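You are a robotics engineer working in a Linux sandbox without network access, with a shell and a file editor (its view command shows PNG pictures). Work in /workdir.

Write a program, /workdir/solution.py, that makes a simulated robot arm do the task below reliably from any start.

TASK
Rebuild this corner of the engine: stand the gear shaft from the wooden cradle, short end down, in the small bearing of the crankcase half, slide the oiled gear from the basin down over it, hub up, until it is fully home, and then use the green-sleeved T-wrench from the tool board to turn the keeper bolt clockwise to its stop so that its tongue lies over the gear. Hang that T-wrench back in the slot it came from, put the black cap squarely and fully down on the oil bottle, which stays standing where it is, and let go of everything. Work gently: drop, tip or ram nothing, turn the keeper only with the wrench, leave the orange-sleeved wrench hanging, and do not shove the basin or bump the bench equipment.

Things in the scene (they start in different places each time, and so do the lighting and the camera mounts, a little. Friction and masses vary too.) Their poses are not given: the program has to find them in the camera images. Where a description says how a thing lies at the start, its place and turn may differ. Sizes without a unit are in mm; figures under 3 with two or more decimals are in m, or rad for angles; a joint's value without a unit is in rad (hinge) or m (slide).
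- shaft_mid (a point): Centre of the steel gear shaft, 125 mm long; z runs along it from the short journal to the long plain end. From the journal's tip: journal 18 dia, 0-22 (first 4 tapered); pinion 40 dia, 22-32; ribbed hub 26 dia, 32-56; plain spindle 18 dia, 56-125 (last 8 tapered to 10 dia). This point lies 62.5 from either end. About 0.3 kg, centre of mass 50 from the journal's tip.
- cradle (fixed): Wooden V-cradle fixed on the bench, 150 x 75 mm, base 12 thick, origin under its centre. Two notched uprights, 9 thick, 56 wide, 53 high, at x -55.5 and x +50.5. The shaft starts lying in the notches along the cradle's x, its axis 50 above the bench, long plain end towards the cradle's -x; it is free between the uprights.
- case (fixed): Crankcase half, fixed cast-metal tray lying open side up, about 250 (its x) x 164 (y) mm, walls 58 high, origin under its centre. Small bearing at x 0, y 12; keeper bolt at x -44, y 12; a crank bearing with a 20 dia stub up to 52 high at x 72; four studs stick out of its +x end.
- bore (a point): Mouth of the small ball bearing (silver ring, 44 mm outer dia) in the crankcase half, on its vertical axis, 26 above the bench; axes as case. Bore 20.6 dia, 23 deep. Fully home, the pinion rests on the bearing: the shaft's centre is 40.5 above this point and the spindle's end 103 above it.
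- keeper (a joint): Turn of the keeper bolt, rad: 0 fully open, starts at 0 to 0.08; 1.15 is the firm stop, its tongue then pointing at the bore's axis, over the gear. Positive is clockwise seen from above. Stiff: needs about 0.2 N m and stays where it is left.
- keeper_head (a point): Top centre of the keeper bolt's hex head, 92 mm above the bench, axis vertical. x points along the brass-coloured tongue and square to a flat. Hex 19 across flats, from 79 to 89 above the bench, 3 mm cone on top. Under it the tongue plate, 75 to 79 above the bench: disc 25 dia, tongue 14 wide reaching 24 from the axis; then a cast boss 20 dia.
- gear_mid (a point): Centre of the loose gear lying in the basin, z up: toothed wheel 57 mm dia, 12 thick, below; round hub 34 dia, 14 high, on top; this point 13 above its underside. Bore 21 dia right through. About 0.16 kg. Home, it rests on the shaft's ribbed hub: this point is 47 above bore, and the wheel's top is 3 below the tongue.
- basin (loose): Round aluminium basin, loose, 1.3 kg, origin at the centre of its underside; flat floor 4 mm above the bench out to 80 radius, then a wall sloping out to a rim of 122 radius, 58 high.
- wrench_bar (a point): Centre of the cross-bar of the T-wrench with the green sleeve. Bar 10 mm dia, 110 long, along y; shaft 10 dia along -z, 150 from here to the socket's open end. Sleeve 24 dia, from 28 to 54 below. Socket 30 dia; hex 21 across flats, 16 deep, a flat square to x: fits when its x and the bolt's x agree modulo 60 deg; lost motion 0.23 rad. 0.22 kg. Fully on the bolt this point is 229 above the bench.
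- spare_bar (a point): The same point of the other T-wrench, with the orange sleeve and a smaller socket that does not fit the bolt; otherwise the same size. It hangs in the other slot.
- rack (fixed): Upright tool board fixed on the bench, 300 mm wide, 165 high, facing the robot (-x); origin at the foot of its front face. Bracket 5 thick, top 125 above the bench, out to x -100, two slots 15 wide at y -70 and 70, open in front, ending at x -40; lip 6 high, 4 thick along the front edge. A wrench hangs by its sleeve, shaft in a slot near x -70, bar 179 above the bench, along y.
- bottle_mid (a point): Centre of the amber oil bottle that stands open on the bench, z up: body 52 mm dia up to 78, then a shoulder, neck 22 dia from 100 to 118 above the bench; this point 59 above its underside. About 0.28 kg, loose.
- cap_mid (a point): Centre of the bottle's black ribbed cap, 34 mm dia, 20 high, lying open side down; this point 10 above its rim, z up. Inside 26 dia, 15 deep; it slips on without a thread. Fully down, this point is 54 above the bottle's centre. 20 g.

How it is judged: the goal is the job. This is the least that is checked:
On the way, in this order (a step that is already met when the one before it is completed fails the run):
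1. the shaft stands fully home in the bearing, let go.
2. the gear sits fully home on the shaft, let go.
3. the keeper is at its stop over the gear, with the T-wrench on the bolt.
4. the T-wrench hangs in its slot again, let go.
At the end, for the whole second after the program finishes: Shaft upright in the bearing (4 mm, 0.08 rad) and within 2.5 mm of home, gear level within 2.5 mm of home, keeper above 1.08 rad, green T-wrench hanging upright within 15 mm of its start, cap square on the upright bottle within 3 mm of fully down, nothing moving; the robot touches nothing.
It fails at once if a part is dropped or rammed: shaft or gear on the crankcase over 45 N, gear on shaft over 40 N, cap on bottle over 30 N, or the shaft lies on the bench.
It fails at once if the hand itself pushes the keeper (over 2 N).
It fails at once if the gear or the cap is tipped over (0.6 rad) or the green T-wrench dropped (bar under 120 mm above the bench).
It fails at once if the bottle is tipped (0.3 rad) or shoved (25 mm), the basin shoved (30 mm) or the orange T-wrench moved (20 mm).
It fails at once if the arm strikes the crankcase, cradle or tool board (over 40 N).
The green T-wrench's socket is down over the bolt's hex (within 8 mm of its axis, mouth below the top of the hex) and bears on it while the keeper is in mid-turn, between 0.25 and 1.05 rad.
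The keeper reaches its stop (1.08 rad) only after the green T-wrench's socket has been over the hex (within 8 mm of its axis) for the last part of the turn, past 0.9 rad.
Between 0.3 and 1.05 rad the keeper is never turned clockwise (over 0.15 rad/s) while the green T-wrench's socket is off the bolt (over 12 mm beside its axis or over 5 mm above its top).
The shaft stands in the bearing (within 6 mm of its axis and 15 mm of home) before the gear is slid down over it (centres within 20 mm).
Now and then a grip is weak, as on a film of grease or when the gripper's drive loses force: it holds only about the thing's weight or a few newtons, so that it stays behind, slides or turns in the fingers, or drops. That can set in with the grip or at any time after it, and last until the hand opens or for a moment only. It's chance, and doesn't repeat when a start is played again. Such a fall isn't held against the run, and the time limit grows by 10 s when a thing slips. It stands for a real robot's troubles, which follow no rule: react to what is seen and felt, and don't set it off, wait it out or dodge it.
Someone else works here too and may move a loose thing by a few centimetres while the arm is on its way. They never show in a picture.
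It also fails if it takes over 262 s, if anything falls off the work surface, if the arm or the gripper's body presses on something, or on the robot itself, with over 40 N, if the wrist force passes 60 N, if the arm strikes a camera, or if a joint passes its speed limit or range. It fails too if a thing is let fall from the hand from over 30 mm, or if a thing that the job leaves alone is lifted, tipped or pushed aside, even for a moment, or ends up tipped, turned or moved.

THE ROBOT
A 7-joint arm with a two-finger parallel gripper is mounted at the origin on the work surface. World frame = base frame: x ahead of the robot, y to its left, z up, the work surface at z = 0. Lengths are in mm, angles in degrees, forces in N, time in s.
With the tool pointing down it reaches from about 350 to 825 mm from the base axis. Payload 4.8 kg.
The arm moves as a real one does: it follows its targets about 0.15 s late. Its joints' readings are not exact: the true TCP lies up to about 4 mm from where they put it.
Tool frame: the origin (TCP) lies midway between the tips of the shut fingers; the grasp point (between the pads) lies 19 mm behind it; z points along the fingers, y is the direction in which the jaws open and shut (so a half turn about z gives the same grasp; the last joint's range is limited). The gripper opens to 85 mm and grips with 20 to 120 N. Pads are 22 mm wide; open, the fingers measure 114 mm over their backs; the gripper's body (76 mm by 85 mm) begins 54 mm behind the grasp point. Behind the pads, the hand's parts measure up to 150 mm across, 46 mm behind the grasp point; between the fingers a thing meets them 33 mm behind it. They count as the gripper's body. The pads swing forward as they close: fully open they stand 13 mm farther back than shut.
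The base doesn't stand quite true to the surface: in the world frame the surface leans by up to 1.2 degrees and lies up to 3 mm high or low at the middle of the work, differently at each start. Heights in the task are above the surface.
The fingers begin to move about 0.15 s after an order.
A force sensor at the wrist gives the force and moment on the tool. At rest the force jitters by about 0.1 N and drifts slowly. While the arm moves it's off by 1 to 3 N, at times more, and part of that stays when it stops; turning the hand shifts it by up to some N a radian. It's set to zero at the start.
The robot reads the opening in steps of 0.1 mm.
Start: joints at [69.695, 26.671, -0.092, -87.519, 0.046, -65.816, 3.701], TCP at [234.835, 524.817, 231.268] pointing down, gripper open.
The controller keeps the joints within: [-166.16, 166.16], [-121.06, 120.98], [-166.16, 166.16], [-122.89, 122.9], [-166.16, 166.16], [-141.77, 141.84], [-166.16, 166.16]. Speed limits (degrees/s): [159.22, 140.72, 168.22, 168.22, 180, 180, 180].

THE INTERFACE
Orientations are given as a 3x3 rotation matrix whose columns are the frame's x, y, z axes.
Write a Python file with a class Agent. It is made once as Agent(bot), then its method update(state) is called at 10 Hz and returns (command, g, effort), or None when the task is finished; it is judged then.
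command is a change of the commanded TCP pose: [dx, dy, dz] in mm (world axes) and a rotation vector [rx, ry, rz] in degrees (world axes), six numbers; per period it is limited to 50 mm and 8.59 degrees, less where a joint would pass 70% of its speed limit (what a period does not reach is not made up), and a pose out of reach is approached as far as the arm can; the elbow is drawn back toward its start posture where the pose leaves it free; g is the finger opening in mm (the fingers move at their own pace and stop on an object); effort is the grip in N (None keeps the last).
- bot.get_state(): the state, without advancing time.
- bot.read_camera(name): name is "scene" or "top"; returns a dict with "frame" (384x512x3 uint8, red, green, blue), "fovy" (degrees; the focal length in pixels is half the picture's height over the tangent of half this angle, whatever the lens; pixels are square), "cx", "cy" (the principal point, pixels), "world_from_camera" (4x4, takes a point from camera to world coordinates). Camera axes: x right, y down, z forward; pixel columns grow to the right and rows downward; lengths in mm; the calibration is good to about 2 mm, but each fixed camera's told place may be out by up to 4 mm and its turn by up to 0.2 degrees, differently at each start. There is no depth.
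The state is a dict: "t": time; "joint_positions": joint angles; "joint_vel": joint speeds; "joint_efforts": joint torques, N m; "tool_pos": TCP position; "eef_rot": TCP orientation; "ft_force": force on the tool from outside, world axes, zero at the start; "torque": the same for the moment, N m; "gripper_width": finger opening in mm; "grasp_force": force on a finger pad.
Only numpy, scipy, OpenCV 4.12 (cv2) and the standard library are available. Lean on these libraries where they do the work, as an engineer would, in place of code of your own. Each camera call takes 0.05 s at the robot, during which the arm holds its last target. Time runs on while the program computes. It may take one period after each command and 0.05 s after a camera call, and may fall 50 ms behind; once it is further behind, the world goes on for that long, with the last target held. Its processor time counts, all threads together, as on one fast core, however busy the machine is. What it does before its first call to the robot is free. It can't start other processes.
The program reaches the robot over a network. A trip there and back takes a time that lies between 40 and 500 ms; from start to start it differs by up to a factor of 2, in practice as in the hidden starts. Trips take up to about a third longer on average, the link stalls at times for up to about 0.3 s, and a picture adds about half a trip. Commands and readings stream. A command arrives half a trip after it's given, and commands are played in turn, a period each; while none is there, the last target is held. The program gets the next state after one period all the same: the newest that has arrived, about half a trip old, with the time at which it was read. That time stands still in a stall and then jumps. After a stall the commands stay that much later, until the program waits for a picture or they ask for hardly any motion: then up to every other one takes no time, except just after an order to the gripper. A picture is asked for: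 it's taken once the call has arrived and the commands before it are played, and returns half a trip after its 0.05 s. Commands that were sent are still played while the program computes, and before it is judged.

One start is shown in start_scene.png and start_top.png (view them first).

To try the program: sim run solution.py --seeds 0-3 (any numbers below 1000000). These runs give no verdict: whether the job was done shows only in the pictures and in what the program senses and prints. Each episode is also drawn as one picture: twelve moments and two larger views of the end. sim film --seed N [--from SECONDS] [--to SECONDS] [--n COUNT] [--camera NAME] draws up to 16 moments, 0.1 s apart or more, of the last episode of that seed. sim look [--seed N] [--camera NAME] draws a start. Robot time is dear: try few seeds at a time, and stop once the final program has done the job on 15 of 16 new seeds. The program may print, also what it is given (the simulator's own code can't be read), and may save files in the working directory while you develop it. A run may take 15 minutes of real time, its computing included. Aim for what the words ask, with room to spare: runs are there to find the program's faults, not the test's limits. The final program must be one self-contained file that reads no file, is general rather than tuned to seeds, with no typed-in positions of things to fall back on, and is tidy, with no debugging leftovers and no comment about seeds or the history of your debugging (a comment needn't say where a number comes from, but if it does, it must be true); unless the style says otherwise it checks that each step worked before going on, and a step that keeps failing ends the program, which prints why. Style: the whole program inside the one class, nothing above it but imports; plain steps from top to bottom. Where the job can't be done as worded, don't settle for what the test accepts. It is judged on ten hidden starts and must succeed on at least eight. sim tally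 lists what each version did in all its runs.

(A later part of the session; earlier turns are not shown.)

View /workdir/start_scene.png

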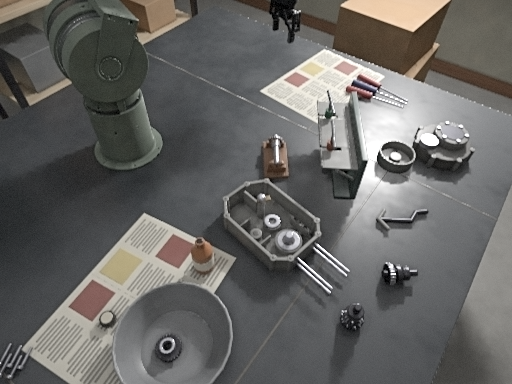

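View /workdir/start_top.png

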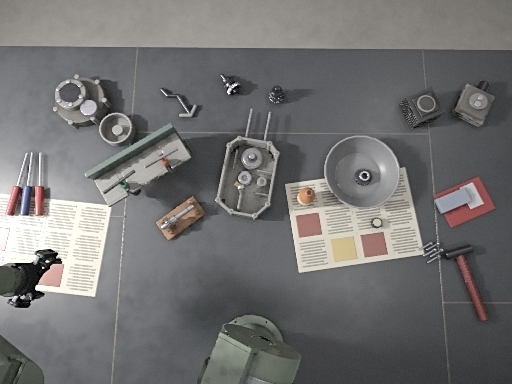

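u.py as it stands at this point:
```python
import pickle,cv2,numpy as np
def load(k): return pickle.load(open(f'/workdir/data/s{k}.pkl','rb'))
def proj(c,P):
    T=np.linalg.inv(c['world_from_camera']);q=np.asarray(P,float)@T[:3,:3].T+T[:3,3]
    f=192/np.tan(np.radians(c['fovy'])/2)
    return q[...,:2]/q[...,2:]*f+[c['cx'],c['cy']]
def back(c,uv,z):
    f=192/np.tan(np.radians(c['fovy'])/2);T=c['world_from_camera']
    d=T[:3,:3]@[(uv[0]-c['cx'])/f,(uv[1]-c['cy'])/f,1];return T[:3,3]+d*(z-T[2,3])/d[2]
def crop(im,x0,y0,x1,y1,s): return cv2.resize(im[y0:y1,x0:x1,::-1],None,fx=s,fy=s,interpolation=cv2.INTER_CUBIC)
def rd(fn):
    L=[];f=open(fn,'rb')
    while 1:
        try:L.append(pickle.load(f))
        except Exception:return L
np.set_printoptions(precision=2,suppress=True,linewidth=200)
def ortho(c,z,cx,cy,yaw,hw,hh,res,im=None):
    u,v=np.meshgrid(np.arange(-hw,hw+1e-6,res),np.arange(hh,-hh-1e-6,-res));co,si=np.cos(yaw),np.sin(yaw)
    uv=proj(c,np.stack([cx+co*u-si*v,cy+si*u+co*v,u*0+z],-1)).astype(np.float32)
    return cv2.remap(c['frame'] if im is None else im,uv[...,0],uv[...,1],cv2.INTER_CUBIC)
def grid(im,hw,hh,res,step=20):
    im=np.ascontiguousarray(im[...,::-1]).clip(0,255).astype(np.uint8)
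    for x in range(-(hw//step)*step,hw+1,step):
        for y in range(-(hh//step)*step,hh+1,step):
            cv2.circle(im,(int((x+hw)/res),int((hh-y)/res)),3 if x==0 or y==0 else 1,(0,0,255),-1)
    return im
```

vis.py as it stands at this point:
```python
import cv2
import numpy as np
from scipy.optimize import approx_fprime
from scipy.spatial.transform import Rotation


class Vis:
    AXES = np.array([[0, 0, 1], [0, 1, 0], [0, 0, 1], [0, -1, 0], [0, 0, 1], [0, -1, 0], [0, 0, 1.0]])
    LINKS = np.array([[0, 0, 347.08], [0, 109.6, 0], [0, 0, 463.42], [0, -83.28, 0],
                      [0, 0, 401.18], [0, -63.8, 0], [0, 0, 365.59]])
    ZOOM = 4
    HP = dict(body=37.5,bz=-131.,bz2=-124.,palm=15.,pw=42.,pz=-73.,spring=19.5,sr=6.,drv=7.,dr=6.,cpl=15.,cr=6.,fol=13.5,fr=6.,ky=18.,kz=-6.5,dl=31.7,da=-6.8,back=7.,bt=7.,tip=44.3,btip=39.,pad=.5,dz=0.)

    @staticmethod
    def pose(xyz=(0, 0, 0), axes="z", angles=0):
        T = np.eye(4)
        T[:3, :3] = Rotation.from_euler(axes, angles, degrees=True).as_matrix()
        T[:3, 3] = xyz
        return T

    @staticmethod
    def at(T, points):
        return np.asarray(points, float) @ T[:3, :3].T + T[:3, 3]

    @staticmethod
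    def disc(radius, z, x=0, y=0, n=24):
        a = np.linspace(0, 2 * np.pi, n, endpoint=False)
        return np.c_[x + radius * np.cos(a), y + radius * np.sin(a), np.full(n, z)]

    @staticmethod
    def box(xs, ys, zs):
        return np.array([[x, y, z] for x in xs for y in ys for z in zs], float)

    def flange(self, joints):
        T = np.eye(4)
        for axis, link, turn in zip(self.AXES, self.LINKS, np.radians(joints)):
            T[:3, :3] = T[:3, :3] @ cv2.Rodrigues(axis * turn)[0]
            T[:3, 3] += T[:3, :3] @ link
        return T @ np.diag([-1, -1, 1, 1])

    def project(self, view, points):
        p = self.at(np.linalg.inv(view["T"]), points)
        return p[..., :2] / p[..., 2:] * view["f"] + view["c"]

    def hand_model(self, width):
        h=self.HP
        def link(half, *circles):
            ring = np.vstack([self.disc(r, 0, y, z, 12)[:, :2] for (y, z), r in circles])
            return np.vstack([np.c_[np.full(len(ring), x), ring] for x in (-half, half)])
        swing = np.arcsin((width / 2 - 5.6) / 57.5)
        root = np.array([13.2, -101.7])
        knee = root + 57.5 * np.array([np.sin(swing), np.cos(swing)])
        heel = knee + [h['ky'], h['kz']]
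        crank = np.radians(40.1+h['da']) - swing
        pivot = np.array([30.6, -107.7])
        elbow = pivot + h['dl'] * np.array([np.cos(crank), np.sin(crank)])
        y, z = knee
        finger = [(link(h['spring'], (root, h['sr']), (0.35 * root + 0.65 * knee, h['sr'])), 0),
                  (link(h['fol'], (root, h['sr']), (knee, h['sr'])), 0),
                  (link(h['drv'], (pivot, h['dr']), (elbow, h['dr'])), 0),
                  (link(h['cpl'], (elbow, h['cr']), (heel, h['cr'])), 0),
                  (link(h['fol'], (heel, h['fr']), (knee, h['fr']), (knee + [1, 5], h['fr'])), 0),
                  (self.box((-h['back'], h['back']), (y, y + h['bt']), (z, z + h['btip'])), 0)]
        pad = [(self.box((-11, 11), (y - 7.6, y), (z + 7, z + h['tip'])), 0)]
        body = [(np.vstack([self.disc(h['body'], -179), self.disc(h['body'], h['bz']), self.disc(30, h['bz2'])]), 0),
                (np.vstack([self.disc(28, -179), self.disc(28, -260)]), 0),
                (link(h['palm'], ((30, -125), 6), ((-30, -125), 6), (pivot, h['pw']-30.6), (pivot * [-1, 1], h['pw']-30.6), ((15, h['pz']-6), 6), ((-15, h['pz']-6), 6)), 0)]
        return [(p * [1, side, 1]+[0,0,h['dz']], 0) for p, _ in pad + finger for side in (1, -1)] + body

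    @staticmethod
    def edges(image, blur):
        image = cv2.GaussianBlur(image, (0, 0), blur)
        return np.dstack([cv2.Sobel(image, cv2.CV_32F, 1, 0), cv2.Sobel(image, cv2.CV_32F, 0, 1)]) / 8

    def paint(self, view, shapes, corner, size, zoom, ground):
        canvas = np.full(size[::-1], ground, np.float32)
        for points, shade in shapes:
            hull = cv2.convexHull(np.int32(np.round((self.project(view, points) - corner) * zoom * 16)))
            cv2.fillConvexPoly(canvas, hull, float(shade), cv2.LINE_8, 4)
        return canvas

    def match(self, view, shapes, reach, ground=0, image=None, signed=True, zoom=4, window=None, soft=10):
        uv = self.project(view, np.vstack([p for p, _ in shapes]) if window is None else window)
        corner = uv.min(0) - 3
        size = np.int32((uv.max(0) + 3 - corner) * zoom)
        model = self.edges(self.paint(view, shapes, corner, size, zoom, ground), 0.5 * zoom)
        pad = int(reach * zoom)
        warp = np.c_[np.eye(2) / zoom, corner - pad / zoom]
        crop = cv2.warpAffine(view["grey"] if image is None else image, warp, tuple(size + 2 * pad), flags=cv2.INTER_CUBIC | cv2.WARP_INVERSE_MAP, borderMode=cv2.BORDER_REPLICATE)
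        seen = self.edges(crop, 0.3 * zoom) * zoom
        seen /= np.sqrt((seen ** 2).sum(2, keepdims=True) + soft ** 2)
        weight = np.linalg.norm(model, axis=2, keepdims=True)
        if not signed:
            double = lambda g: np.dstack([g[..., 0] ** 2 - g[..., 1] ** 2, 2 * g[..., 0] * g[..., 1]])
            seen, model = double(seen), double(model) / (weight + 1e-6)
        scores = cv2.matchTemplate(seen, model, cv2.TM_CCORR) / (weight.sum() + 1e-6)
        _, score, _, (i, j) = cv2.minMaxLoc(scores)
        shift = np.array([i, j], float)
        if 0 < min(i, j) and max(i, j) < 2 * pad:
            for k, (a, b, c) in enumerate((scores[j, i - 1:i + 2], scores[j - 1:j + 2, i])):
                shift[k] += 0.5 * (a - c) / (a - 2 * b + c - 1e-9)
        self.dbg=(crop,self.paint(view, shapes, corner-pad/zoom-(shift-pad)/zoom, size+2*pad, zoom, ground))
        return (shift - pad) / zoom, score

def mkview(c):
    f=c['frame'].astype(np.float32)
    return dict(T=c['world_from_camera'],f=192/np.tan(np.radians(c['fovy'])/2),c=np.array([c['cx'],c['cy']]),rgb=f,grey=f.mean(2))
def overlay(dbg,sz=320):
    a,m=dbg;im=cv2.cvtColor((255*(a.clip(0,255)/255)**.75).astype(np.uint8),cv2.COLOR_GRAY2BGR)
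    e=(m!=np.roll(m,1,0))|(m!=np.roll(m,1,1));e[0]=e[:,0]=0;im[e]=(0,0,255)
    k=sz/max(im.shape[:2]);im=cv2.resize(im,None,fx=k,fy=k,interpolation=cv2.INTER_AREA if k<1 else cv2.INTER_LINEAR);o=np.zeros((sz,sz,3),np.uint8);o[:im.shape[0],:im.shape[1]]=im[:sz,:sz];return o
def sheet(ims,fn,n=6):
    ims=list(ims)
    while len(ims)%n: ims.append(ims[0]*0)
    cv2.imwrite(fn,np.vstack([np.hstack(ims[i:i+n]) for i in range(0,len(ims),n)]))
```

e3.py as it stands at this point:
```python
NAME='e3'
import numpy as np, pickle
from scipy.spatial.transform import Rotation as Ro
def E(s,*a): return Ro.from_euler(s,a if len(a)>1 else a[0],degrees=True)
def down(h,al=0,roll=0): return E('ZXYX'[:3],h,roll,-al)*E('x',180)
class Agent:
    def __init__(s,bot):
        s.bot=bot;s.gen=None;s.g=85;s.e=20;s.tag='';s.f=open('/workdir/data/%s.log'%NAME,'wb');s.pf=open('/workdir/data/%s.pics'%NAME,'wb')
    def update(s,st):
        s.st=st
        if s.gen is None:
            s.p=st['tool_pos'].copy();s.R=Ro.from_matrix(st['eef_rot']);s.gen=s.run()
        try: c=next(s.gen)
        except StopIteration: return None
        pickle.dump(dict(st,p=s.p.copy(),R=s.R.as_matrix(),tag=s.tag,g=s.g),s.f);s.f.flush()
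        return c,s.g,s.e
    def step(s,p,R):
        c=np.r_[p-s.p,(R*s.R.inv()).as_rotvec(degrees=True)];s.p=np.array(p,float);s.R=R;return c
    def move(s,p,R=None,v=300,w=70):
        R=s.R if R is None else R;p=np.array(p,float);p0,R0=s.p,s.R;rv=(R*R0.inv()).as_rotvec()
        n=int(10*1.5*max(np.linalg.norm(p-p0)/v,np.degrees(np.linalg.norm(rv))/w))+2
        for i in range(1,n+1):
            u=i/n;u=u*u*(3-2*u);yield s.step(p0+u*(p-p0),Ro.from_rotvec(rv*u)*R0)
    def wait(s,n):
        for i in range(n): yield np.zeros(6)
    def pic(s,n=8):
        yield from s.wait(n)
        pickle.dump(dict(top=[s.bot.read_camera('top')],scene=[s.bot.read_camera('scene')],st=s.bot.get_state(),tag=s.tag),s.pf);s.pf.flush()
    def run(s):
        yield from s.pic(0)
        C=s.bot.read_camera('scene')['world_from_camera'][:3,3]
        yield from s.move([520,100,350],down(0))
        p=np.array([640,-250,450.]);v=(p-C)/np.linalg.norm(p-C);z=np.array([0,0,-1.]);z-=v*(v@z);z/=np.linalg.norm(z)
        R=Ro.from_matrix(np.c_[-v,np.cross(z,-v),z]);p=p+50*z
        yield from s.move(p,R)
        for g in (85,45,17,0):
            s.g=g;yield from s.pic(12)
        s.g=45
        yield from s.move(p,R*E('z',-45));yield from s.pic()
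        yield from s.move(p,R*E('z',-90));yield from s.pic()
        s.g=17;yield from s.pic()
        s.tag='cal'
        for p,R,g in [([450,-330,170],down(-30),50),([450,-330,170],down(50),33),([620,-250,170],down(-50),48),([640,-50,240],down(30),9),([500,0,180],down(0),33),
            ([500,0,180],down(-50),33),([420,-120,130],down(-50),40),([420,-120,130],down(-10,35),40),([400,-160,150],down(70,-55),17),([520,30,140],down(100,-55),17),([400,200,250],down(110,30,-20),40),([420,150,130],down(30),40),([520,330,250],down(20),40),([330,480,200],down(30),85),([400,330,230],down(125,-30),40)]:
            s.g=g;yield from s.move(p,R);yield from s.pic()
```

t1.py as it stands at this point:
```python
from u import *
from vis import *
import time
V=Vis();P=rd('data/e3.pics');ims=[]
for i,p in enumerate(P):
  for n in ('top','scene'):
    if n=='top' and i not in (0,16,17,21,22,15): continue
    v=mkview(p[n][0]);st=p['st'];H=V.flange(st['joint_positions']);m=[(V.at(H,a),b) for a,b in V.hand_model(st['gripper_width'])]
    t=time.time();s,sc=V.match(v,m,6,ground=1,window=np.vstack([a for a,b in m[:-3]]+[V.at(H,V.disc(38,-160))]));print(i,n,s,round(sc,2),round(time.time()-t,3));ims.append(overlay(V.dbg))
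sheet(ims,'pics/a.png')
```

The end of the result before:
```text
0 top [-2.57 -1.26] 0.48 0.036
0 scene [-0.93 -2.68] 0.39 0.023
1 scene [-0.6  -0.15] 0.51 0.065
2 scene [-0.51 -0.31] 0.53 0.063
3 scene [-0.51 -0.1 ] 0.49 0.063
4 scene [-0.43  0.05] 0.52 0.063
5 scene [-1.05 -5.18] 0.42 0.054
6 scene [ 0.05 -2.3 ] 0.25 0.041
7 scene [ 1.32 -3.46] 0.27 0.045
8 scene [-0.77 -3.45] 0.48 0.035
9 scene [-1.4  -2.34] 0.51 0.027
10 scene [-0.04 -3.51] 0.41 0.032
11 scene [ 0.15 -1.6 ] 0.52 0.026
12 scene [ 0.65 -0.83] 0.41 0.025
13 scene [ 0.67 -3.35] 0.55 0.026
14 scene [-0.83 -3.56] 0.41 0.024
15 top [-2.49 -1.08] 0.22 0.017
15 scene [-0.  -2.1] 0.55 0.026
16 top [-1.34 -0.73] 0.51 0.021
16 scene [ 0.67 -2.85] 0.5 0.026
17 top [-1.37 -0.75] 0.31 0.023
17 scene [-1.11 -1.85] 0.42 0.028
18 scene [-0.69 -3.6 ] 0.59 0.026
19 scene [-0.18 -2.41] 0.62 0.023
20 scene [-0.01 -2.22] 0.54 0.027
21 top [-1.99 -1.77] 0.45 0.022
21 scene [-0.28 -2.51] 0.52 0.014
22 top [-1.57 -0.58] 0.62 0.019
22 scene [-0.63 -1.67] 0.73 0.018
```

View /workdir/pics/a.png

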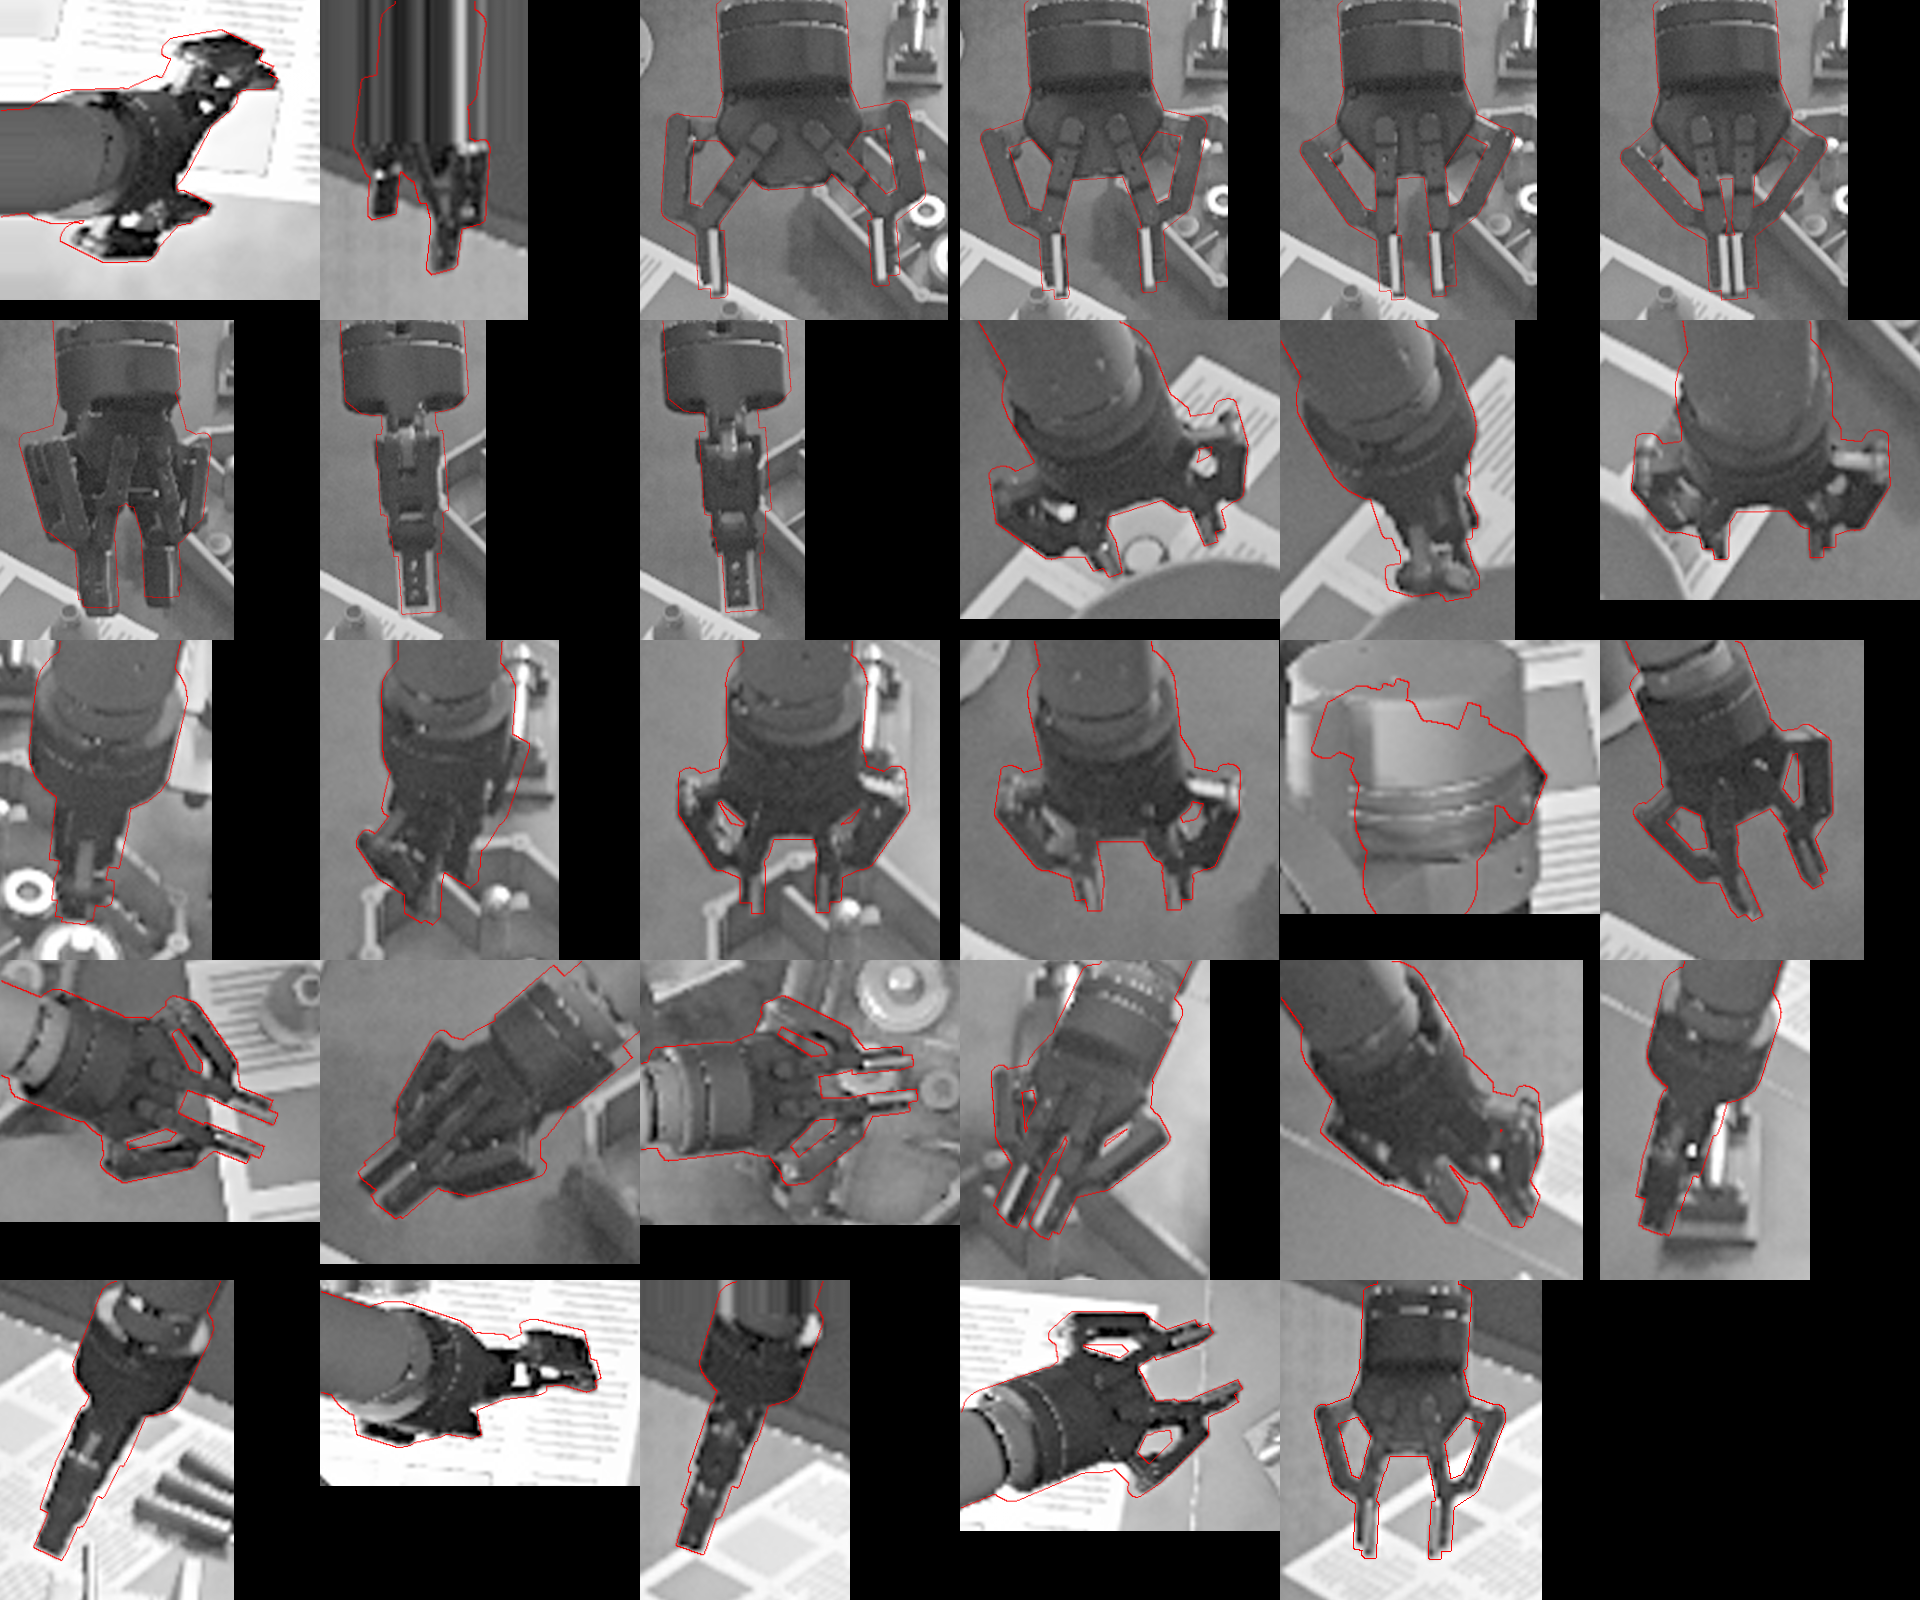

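```bash
cd /workdir; python3 - <<'E'
s=open('vis.py').read()
s=s.replace("""(z + 7, z + h['tip'])), 0)]""","""(z + 7, z + h['tip'])), h['pad'])]""").replace("+[0,0,h['dz']], 0) for p, _ in","+[0,0,h['dz']], c) for p, c in")
s=s.replace("self.disc(28, -179), self.disc(28, -260)","self.disc(h['wr'], -179), self.disc(h['wr'], -260)").replace("dz=0.)","dz=0.,wr=28.,top=-179.,pi=7.6,px=11.)").replace("self.disc(h['body'], -179)","self.disc(h['body'], h['top'])").replace("self.box((-11, 11), (y - 7.6, y)","self.box((-h['px'], h['px']), (y - h['pi'], y)")
open('vis.py','w').write(s)
E
(echo "NAME='e4'"; sed -n '2,$p' e3.py | python3 -c "
import sys
s=sys.stdin.read();a=s.index('        C=s.bot');b=s.index(\"        s.tag='cal'\")
print(s[:a]+'        yield from s.move([520,100,350],down(0))\n'+s[b:].replace(',([330,480,200],down(30),85)','').replace('([450,-330,170],down(50),33),','([450,-330,170],down(50),33),([450,-330,170],down(130),33),'))") > e4.py; sim run e4.py --seeds 9 | head -1; mv data/e4.pics data/e4_9.pics;  sim run e4.py --seeds 2|head -1; mv data/e4.pics data/e4_2.pics
cat > t2.py <<'E'
from u import *
from vis import *
from multiprocessing import Pool
cv2.setNumThreads(1)
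V=Vis();obs=[]
for k,(fn,tops) in enumerate((('data/e3.pics',(0,16,17,21,22)),('data/e4_9.pics',(0,10,11,15)),('data/e4_2.pics',(0,10,11,15)))):
  for i,p in enumerate(rd(fn)):
    for n in ('top','scene'):
      if (n=='top' and i not in tops) or (n=='scene' and (i==0 or p['st']['tool_pos'][1]>400)): continue
      obs.append((k,i,n,mkview(p[n][0]),p['st']))
def one(a):
    j,hp,reach,s0=a;k,i,n,v,st=obs[j];V.HP=hp;v=dict(v,c=v['c']+s0)
    H=V.flange(st['joint_positions']);m=[(V.at(H,a),b) for a,b in V.hand_model(st['gripper_width'])]
    s,sc=V.match(v,m,reach,ground=1,window=np.vstack([a for a,b in m[:-3]]+[V.at(H,V.disc(38,-160))]));return s+s0,sc
if __name__=='__main__':
  pool=Pool(4);hp=dict(V.HP);r=pool.map(one,[(j,hp,6,np.zeros(2)) for j in range(len(obs))]);S=[a for a,b in r]
  def f(hp): return pool.map(one,[(j,hp,1.5,S[j]) for j in range(len(obs))])
  sc=lambda r:np.mean([b for a,b in r]);best=sc(r)
  for it,stp in enumerate((1.5,1,.7,.5)):
    for k in hp:
      if k in('dz','pad'):continue
      for d in (-1,1):
        imp=0
        for _ in range(3):
          h=dict(hp);h[k]+=d*stp;r2=f(h)
          if sc(r2)>best+1e-4: best=sc(r2);hp=h;r=r2;imp=1
          else:break
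        if imp:break
    S=[a for a,b in r];print(best,{k:round(v,1) for k,v in hp.items()},flush=True)
  pickle.dump((hp,r),open('data/hp.pkl','wb'))
E
time python3 t2.py
```

```text
seed 9: stopped at 39.03 s: the arm or the gripper's body pressed on something with over 40 N (39.03 s)
seed 2: stopped at 41.52 s: the arm or the gripper's body pressed on something with over 40 N (41.52 s)
0.47242586986161766 {'body': 36.0, 'bz': -126.5, 'bz2': -124.0, 'palm': 10.5, 'pw': 42.0, 'pz': -71.5, 'spring': 16.5, 'sr': 6.0, 'drv': 4.0, 'dr': 4.5, 'cpl': 10.5, 'cr': 6.0, 'fol': 9.0, 'fr': 3.0, 'ky': 18.0, 'kz': -5.0, 'dl': 31.7, 'da': -2.3, 'back': 5.5, 'bt': 5.5, 'tip': 41.3, 'btip': 39.0, 'pad': 0.5, 'dz': 0.0, 'wr': 29.5, 'top': -174.5, 'pi': 7.6, 'px': 8.0}
0.4977964761853218 {'body': 36.0, 'bz': -127.5, 'bz2': -125.0, 'palm': 7.5, 'pw': 42.0, 'pz': -71.5, 'spring': 16.5, 'sr': 6.0, 'drv': 4.0, 'dr': 4.5, 'cpl': 11.5, 'cr': 6.0, 'fol': 10.0, 'fr': 3.0, 'ky': 18.0, 'kz': -6.0, 'dl': 31.7, 'da': -2.3, 'back': 6.5, 'bt': 5.5, 'tip': 41.3, 'btip': 37.0, 'pad': 0.5, 'dz': 0.0, 'wr': 29.5, 'top': -174.5, 'pi': 7.6, 'px': 8.0}
0.5017682808544487 {'body': 36.0, 'bz': -128.2, 'bz2': -125.0, 'palm': 7.5, 'pw': 42.0, 'pz': -71.5, 'spring': 16.5, 'sr': 6.0, 'drv': 4.0, 'dr': 4.5, 'cpl': 11.5, 'cr': 6.0, 'fol': 10.0, 'fr': 2.3, 'ky': 18.0, 'kz': -6.0, 'dl': 31.7, 'da': -3.0, 'back': 6.5, 'bt': 5.5, 'tip': 43.4, 'btip': 37.0, 'pad': 0.5, 'dz': 0.0, 'wr': 29.5, 'top': -173.8, 'pi': 7.6, 'px': 8.0}
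0.5025778879225254 {'body': 36.0, 'bz': -127.7, 'bz2': -125.0, 'palm': 7.5, 'pw': 42.0, 'pz': -71.5, 'spring': 16.0, 'sr': 6.0, 'drv': 4.0, 'dr': 4.5, 'cpl': 11.5, 'cr': 6.0, 'fol': 10.0, 'fr': 2.3, 'ky': 18.0, 'kz': -6.0, 'dl': 31.7, 'da': -3.0, 'back': 6.5, 'bt': 5.5, 'tip': 43.4, 'btip': 37.0, 'pad': 0.5, 'dz': 0.0, 'wr': 29.5, 'top': -173.8, 'pi': 8.1, 'px': 8.0}

real	1m28.495s
user	5m21.366s
sys	0m0.994s
```

```bash
cd /workdir; cat > t3.py <<'E'
from t2 import *
from scipy.optimize import least_squares
hp,r=pickle.load(open('data/hp.pkl','rb'))
r=[one((j,hp,6,np.zeros(2))) for j in range(len(obs))]
A=np.array([0,0,-70.])
def delta(x):
    T=np.eye(4);T[:3,:3]=cv2.Rodrigues(np.radians(x[:3]))[0];T[:3,3]=x[3:];return T
meas=[V.project(o[3],V.at(V.flange(o[4]['joint_positions']),A))+s for o,(s,_) in zip(obs,r)]
def run(js,ts,gs,fs,show=0):
    sig=np.r_[np.tile(np.r_[[.1]*3,[2]*3,[.1]*3,[2]*3,[js]*7,[ts]*3],3),[gs]*3,fs,fs]
    def res(y):
        x=y*sig;out=[]
        for (k,i,n,v,st),m in zip(obs,meas):
            z=x[22*k:22*k+22];c=z[:6] if n=='top' else z[6:12]
            out.append(V.project(dict(v,T=v['T']@delta(c),f=v['f']*(1+x[69+(n=='top')])),V.at(V.flange(st['joint_positions']+z[12:19]),A+z[19:22]+x[66:69]))-m)
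        return np.r_[np.ravel(out)/.25,y]
    s=least_squares(res,np.zeros(71),loss='soft_l1',f_scale=2);e=s.fun[:-71].reshape(-1,2)*.25
    print(js,ts,gs,fs,'cost',round(s.cost,1),'rms',e.std().round(2),np.median(abs(e)).round(2))
    if show:
        print((s.x*sig)[:66].reshape(3,22),(s.x*sig)[66:]*[1,1,1,100,100])
        for o,a,b in zip(obs,e,r): print(o[:3],a,round(b[1],2),o[4]['tool_pos'].round())
run(1e-4,1e-4,1e-4,1e-5);run(.12,1e-4,1e-4,1e-5);run(.12,1e-4,2,1e-5);run(.12,1,2,1e-5);run(.3,1e-4,2,1e-5);run(.12,1e-4,2,.01);run(.15,1,2,.01,1)
E
python3 t3.py
```

```text
0.0001 0.0001 0.0001 1e-05 cost 670.2 rms 1.68 0.34
0.12 0.0001 0.0001 1e-05 cost 587.4 rms 1.55 0.19
0.12 0.0001 2 1e-05 cost 579.9 rms 1.56 0.17
0.12 1 2 1e-05 cost 565.8 rms 1.53 0.18
0.3 0.0001 2 1e-05 cost 509.3 rms 1.57 0.16
0.12 0.0001 2 0.01 cost 571.9 rms 1.55 0.18
0.15 1 2 0.01 cost 541.5 rms 1.51 0.22
[[-0.05  0.08 -0.02  1.34  1.27  1.18 -0.42  0.07 -0.03  0.85 -1.69  8.51 -0.17 -0.1   0.16  0.11  0.04 -0.08 -0.   -0.07 -0.37 -1.51]
 [-0.21  0.01  0.25 -2.68  1.91 -1.43  0.56 -0.07 -0.94  3.85  8.95 -1.73 -0.37 -0.34  0.28  0.56  0.79  0.09  0.    1.14  0.3   2.67]
 [-0.09  0.04  0.17 -0.2   0.46 -2.17  0.06 -0.43 -0.32  0.42  2.1   3.17 -1.12 -0.7   0.21  0.33  1.66  0.14 -0.   -1.01  0.    0.18]] [ 0.09 -0.27  2.8  -1.03 -0.36]
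(0, 0, 'top') [-0.1   0.08] 0.74 [235. 524. 231.]
(0, 1, 'scene') [-0.03  0.08] 0.62 [ 669. -279.  421.]
(0, 2, 'scene') [-0.07 -0.09] 0.59 [ 669. -279.  422.]
(0, 3, 'scene') [-0.08 -0.59] 0.58 [ 669. -279.  422.]
(0, 4, 'scene') [-0.06 -0.57] 0.58 [ 669. -279.  422.]
(0, 5, 'scene') [ 0.01 -0.1 ] 0.63 [ 666. -280.  419.]
(0, 6, 'scene') [0.55 0.35] 0.56 [ 667. -279.  420.]
(0, 7, 'scene') [-0.14  0.65] 0.56 [ 669. -279.  421.]
(0, 8, 'scene') [-0.04 -0.01] 0.73 [ 450. -330.  171.]
(0, 9, 'scene') [-0.04  0.  ] 0.67 [ 451. -330.  170.]
(0, 10, 'scene') [ 0.15 -0.03] 0.61 [ 620. -250.  171.]
(0, 11, 'scene') [-0.32 -0.25] 0.63 [640. -49. 241.]
(0, 12, 'scene') [ 0.43 -0.  ] 0.69 [500.   0. 181.]
(0, 13, 'scene') [-0.39  0.01] 0.66 [501.   0. 181.]
(0, 14, 'scene') [0.58 0.14] 0.63 [ 419. -120.  130.]
(0, 15, 'scene') [-0.03 -0.01] 0.74 [ 409. -114.  122.]
(0, 16, 'top') [0.03 0.01] 0.68 [ 389. -154.  143.]
(0, 16, 'scene') [-0.52  0.16] 0.56 [ 389. -154.  143.]
(0, 17, 'top') [-0.15  0.05] 0.48 [509.  36. 133.]
(0, 17, 'scene') [ 0.08 -0.18] 0.54 [509.  36. 133.]
(0, 18, 'scene') [0.2  0.39] 0.79 [389. 206. 242.]
(0, 19, 'scene') [0.1  0.32] 0.76 [409. 156. 123.]
(0, 20, 'scene') [-0.13 -0.04] 0.65 [509. 336. 243.]
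(0, 21, 'top') [ 0.27 -0.07] 0.8 [319. 486. 192.]
(0, 22, 'top') [ 0.02 -0.01] 0.8 [389. 336. 222.]
(0, 22, 'scene') [ 0.03 -0.06] 0.83 [389. 336. 222.]
(1, 0, 'top') [ 0.57 -0.13] 0.78 [235. 524. 231.]
(1, 1, 'scene') [-0.28  0.65] 0.76 [ 450. -330.  171.]
(1, 2, 'scene') [0.62 0.09] 0.77 [ 451. -330.  170.]
(1, 3, 'scene') [ 0.04 -0.65] 0.73 [ 450. -330.  171.]
(1, 4, 'scene') [0.32 2.41] 0.43 [384.  28. 301.]
(1, 5, 'scene') [-3.28 -1.22] 0.26 [171. 282. 326.]
(1, 6, 'scene') [-2.95 -1.96] 0.13 [ 31. 335. 272.]
(1, 7, 'scene') [2.76 8.85] 0.18 [ 37. 352. 284.]
(1, 8, 'scene') [1.15 3.09] 0.03 [-22. 317. 307.]
(1, 9, 'scene') [ 0.02 -2.75] 0.05 [-22. 317. 307.]
(1, 10, 'top') [-0.71  0.18] 0.02 [-42. 277. 327.]
(1, 10, 'scene') [-1.81 -0.17] 0.09 [-42. 277. 327.]
(2, 0, 'top') [ 0.28 -0.35] 0.76 [235. 524. 231.]
(2, 1, 'scene') [ 0.3  -0.29] 0.75 [ 450. -330.  171.]
(2, 2, 'scene') [-0.07 -0.12] 0.69 [ 451. -330.  170.]
(2, 3, 'scene') [0.01 0.16] 0.7 [ 450. -330.  171.]
(2, 4, 'scene') [0.04 0.47] 0.39 [384.  28. 301.]
(2, 5, 'scene') [1.87 0.49] 0.19 [171. 282. 326.]
(2, 6, 'scene') [-1.4   3.34] 0.06 [ 31. 335. 272.]
(2, 7, 'scene') [ 6.02 -0.58] 0.09 [ 37. 352. 284.]
(2, 8, 'scene') [-1.77 -1.79] 0.05 [-22. 317. 306.]
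(2, 9, 'scene') [-0.83 -4.74] 0.09 [-22. 317. 307.]
(2, 10, 'top') [-0.25  0.31] 0.02 [-42. 277. 327.]
(2, 10, 'scene') [0.  0.8] 0.01 [-42. 277. 327.]
```

```bash
cd /workdir; cat > t4.py <<'E'
from t2 import *
from scipy.optimize import least_squares
hp,r=pickle.load(open('data/hp.pkl','rb'))
obs[:]=[o for o in obs if o[0]==0]
r=[one((j,hp,6,np.zeros(2))) for j in range(len(obs))]
L=rd('data/e3.log');T=np.array([l['t'] for l in L]);Q=np.array([l['joint_positions'] for l in L])
def play(b):
    y=Q[0].copy();o=[]
    for q in Q: y=np.clip(y,q-b,q+b);o.append((y-q)/b)
    return np.array(o)
PL=play(.05)
A=np.array([0,0,-70.])
def delta(x):
    T=np.eye(4);T[:3,:3]=cv2.Rodrigues(np.radians(x[:3]))[0];T[:3,3]=x[3:];return T
meas=[V.project(o[3],V.at(V.flange(o[4]['joint_positions']),A))+s for o,(s,_) in zip(obs,r)]
def run(js,ts,bs,fl,fs,k1,show=0):
    sig=np.r_[[.1]*3,[2]*3,[.1]*3,[2]*3,[js]*7,[ts]*3,[bs]*7,np.array([1,.2,1,.5,5,5,5])*fl,fs,fs,k1,k1]+1e-6
    def res(y):
        z=y*sig;out=[]
        for (k,i,n,v,st),m in zip(obs,meas):
            c=z[:6] if n=='top' else z[6:12];pl=PL[np.searchsorted(T,st['t'])-1]
            p=V.project(dict(v,T=v['T']@delta(c),f=v['f']*(1+z[36+(n=='top')])),V.at(V.flange(st['joint_positions']+z[12:19]+z[22:29]*pl+z[29:36]*st['joint_efforts']),A+z[19:22]))
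            d=(p-v['c'])/v['f'];out.append(p+d*v['f']*(d@d)*z[38+(n=='top')]-m)
        return np.r_[np.ravel(out)/.2,y]
    s=least_squares(res,np.zeros(40));e=s.fun[:-40].reshape(-1,2)*.2
    print(js,ts,bs,fl,fs,k1,'cost',round(s.cost,1),'rms',e.std().round(2),np.median(abs(e)).round(2),'ev',round(s.cost+.5*np.linalg.slogdet(s.jac.T@s.jac)[1],1))
    if show:
        z=s.x*sig;print(z[:12],z[12:19],z[19:22],z[22:29],z[29:36]*100,z[36:]*100)
        if show>1:
          for o,a,b in zip(obs,e,r): print(o[:3],a,round(b[1],2),o[4]['tool_pos'].round())
run(.15,0,0,0,0,0,1);run(.15,2,0,0,0,0,1);run(.15,2,.05,0,0,0,1);run(.15,2,0,.005,0,0,1);run(.15,2,0,0,.01,0,1);run(.15,2,0,0,0,.03,1);run(.15,2,.05,.005,.01,.03,2)
for l in L[95:150:2]: print(round(l['t'],1),l['tool_pos']-l['p'],l['joint_positions'],l['joint_vel'])
E
python3 t4.py
```

```text
0.15 0 0 0 0 0 cost 53.9 rms 0.25 0.12 ev 77.9
[-0.07  0.05 -0.09  0.61  1.79  0.15 -0.3   0.14 -0.1  -0.4  -1.42  2.39] [-0.19 -0.04  0.24  0.13  0.17 -0.29 -0.  ] [-0.  0. -0.] [-0. -0. -0. -0.  0. -0.  0.] [-0.  0. -0. -0. -0. -0. -0.] [ 0.  0. -0.  0.]
0.15 2 0 0 0 0 cost 45.9 rms 0.23 0.08 ev 76.3
[-0.08  0.04 -0.07  0.63  2.01  0.35 -0.28  0.1  -0.08  0.07 -1.54  2.55] [-0.22 -0.03  0.26  0.1   0.12 -0.27  0.  ] [-0.13 -0.52 -0.5 ] [-0. -0. -0. -0. -0.  0. -0.] [-0.  0. -0. -0.  0. -0. -0.] [ 0.  0. -0.  0.]
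0.15 2 0.05 0 0 0 cost 44.4 rms 0.22 0.08 ev 80.8
[-0.08  0.04 -0.07  0.56  1.96  0.28 -0.29  0.1  -0.08  0.3  -1.58  2.07] [-0.24 -0.04  0.3   0.11  0.09 -0.28 -0.  ] [-0.02 -0.5  -0.49] [-0.01 -0.01 -0.02 -0.01  0.01  0.01  0.  ] [-0.  0. -0. -0. -0. -0. -0.] [ 0.  0. -0.  0.]
0.15 2 0 0.005 0 0 cost 36.6 rms 0.2 0.12 ev 74.3
[-0.1   0.04 -0.04  0.4   2.07  1.75 -0.22  0.03 -0.03  1.02 -0.34  2.81] [-0.23 -0.09  0.16  0.03  0.14 -0.17 -0.  ] [ 0.23 -0.77 -0.39] [-0.  0. -0. -0.  0. -0. -0.] [-0.44 -0.04 -0.74 -0.02 -0.66 -1.13 -0.  ] [ 0.  0. -0.  0.]
0.15 2 0 0 0.01 0 cost 45.1 rms 0.23 0.08 ev 78.3
[-0.09  0.04 -0.08  0.61  2.17 -0.04 -0.25  0.1  -0.09  0.02 -1.29  0.8 ] [-0.21 -0.01  0.26  0.09  0.14 -0.3   0.  ] [-0.15 -0.51 -0.67] [-0. -0. -0. -0. -0.  0. -0.] [-0.  0. -0. -0. -0. -0. -0.] [ 0.32  0.1  -0.    0.  ]
0.15 2 0 0 0 0.03 cost 45.5 rms 0.23 0.08 ev 78.9
[-0.08  0.04 -0.06  0.68  1.91 -0.03 -0.29  0.1  -0.08  0.11 -1.63  2.96] [-0.22 -0.03  0.26  0.1   0.11 -0.27 -0.  ] [-0.14 -0.53 -0.48] [-0.  0. -0. -0.  0.  0. -0.] [-0.  0. -0. -0. -0. -0. -0.] [ 0.    0.   -0.75  0.11]
0.15 2 0.05 0.005 0.01 0.03 cost 32.2 rms 0.19 0.09 ev 79.8
[-0.11  0.02 -0.05  0.3   2.15  0.04 -0.17  0.01 -0.03  1.11  0.09  0.84] [-0.23 -0.07  0.17  0.02  0.11 -0.21 -0.  ] [ 0.32 -0.78 -0.63] [-0.02  0.01  0.01  0.    0.    0.01  0.  ] [-0.62 -0.01 -0.84 -0.02 -0.9  -1.1  -0.  ] [ 0.52  0.28 -1.77 -0.04]
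(0, 0, 'top') [-0.09 -0.  ] 0.74 [235. 524. 231.]
(0, 1, 'scene') [-0.08  0.12] 0.62 [ 669. -279.  421.]
(0, 2, 'scene') [-0.04 -0.03] 0.59 [ 669. -279.  422.]
(0, 3, 'scene') [ 0.03 -0.51] 0.58 [ 669. -279.  422.]
(0, 4, 'scene') [ 0.13 -0.49] 0.58 [ 669. -279.  422.]
(0, 5, 'scene') [-0.12  0.03] 0.63 [ 666. -280.  419.]
(0, 6, 'scene') [0.28 0.34] 0.56 [ 667. -279.  420.]
(0, 7, 'scene') [-0.16  0.52] 0.56 [ 669. -279.  421.]
(0, 8, 'scene') [ 0.08 -0.21] 0.73 [ 450. -330.  171.]
(0, 9, 'scene') [-0.15  0.01] 0.67 [ 451. -330.  170.]
(0, 10, 'scene') [ 0.19 -0.09] 0.61 [ 620. -250.  171.]
(0, 11, 'scene') [-0.06 -0.1 ] 0.63 [640. -49. 241.]
(0, 12, 'scene') [ 0.31 -0.01] 0.69 [500.   0. 181.]
(0, 13, 'scene') [-0.42  0.  ] 0.66 [501.   0. 181.]
(0, 14, 'scene') [0.05 0.06] 0.63 [ 419. -120.  130.]
(0, 15, 'scene') [-0.09  0.08] 0.74 [ 409. -114.  122.]
(0, 16, 'top') [ 0.1  -0.09] 0.68 [ 389. -154.  143.]
(0, 16, 'scene') [-0.24  0.35] 0.56 [ 389. -154.  143.]
(0, 17, 'top') [-0.14  0.14] 0.48 [509.  36. 133.]
(0, 17, 'scene') [ 0.18 -0.11] 0.54 [509.  36. 133.]
(0, 18, 'scene') [-0.03  0.05] 0.79 [389. 206. 242.]
(0, 19, 'scene') [0.08 0.15] 0.76 [409. 156. 123.]
(0, 20, 'scene') [ 0.07 -0.02] 0.65 [509. 336. 243.]
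(0, 21, 'top') [ 0.15 -0.03] 0.8 [319. 486. 192.]
(0, 22, 'top') [-0.01  0.05] 0.8 [389. 336. 222.]
(0, 22, 'scene') [-0.   -0.03] 0.83 [389. 336. 222.]
12.7 [0.55 0.65 0.71] [ 31.43  35.09 -52.64 -96.27 -20.42 -16.71  59.12] [ 0.04  0.31 -0.43 -0.02  1.13  0.01 -0.98]
12.9 [0.09 0.35 0.51] [ 31.45  35.12 -52.71 -96.27 -20.19 -16.72  58.93] [ 0.15  0.09 -0.36 -0.07  1.16  0.08 -0.87]
13.8 [0.46 0.48 0.82] [ 31.52  35.25 -52.86 -96.15 -19.7  -16.72  58.53] [ 0.02  0.02 -0.01 -0.05  0.04  0.1   0.04]
14.0 [0.43 0.48 0.79] [ 31.52  35.25 -52.86 -96.15 -19.7  -16.72  58.5 ] [-0.01  0.05 -0.02  0.05 -0.04 -0.03 -2.52]
14.2 [0.88 0.29 1.68] [ 31.52  35.25 -52.84 -96.15 -20.2  -16.72  56.66] [  0.01  -0.19   1.2    0.03 -12.95  -0.04 -18.47]
14.4 [6.19 4.43 4.05] [ 31.29  34.72 -51.85 -96.25 -23.48 -16.72  51.25] [ -2.97  -5.15   6.81  -2.61 -20.09   0.03 -34.34]
14.6 [6.19 4.39 4.57] [ 30.51  33.45 -50.37 -97.04 -27.88 -16.71  43.47] [ -4.44  -6.85   7.9   -3.97 -22.75   0.02 -41.42]
14.8 [6.19 4.29 5.04] [ 29.66  32.23 -48.87 -97.72 -31.95 -16.88  35.62] [ -4.26  -5.62   7.29  -3.09 -18.75  -1.07 -38.26]
15.0 [6.   4.14 5.19] [ 28.97  31.35 -47.74 -98.2  -34.8  -17.09  29.19] [ -2.21  -2.94   3.64  -1.49  -8.83  -0.72 -23.45]
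15.2 [4.61 3.3  4.13] [ 28.76  31.12 -47.45 -98.42 -35.46 -17.2   26.52] [-0.52  0.08  0.05 -1.65  0.01 -0.45 -6.57]
15.4 [2.65 2.41 2.05] [ 28.73  31.12 -47.45 -98.63 -35.44 -17.23  25.7 ] [-0.   -0.    0.02 -0.08  1.76  0.05 -3.01]
15.6 [0.63 1.02 1.18] [ 28.73  31.12 -47.63 -98.63 -34.43 -17.23  25.06] [-0.05  0.   -2.47  0.02  3.97 -0.06 -2.74]
16.5 [-0.55 -0.01 -0.37] [ 29.1   31.74 -48.3  -98.43 -33.01 -17.23  24.06] [-0.02  0.02  0.03  0.36 -0.    0.03 -0.01]
16.7 [-0.05  0.27 -0.08] [ 29.1   31.73 -48.31 -98.42 -33.01 -17.15  23.79] [-0.   -0.03 -0.1  -0.07 -0.09 -0.01 -5.38]
16.9 [0.31 0.37 0.59] [ 29.1   31.7  -48.28 -98.42 -33.28 -17.15  21.05] [ -0.04  -1.24   1.41   0.    -9.02  -0.03 -24.42]
17.1 [6.63 4.58 5.29] [ 28.6   30.93 -47.12 -98.42 -36.25 -17.15  14.12] [ -4.65  -5.77   7.83  -0.32 -17.4    0.07 -40.38]
17.3 [7.64 4.94 6.82] [ 27.51  29.65 -45.42 -98.97 -39.95 -17.44   5.3 ] [ -5.93  -6.43   8.97  -3.49 -18.31  -2.42 -45.59]
17.5 [7.25 4.7  6.89] [ 26.33  28.45 -43.66 -99.56 -43.33 -17.94  -3.73] [ -4.99  -4.81   7.26  -2.22 -13.11  -2.1  -38.68]
17.7 [7.05 4.54 7.12] [ 25.64  27.77 -42.66 -99.88 -45.05 -18.24  -9.8 ] [ -1.29  -1.38   1.76  -0.53  -2.85  -0.54 -17.83]
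17.9 [4.25 3.25 4.71] [  25.58   27.72  -42.6  -100.13  -45.21  -18.45  -11.65] [ 0.05  0.08  0.02 -1.74  0.01 -0.38 -4.3 ]
18.1 [2.47 2.37 3.05] [  25.58   27.74  -42.67 -100.25  -44.9   -18.46  -12.3 ] [ 0.01  0.65 -2.04 -0.05  5.99  0.04 -2.85]
19.1 [-0.25  0.28 -0.18] [  26.32   28.66  -43.91 -100.05  -42.66  -18.26  -13.74] [-0.04  0.01 -0.02  0.58  0.01  0.07 -0.06]
19.3 [0.06 0.39 0.07] [  26.32   28.67  -43.92 -100.02  -42.63  -18.24  -13.76] [ 0.03  0.02 -0.44  0.23  1.14  0.28 -1.69]
19.5 [-0.16  0.02  1.72] [ 26.52  28.7  -44.24 -99.9  -42.04 -18.15 -14.19] [ 1.33  0.81 -1.97  0.8   3.22  0.44 -2.42]
19.7 [0.18 0.45 1.03] [ 26.77  29.02 -44.58 -99.77 -41.32 -18.05 -14.73] [ 1.26  1.93 -1.81  0.6   3.88  0.5  -2.81]
20.6 [5.83 1.73 6.98] [ 27.32  29.65 -45.43 -99.46 -39.53 -17.82 -16.06] [ 0.02  0.01 -0.09 -0.02 -0.    0.02  0.03]
20.8 [21.04  5.33 24.37] [ 27.32  29.65 -45.43 -99.46 -39.5  -17.82 -16.06] [-0.05  0.   -0.02 -0.01  1.32  0.04  0.02]
21.0 [39.97  9.88 46.92] [ 27.26  29.65 -45.2  -99.23 -38.04 -18.81 -16.32] [ -2.38  -0.     6.37   2.75  12.68 -14.85  -0.6 ]
```

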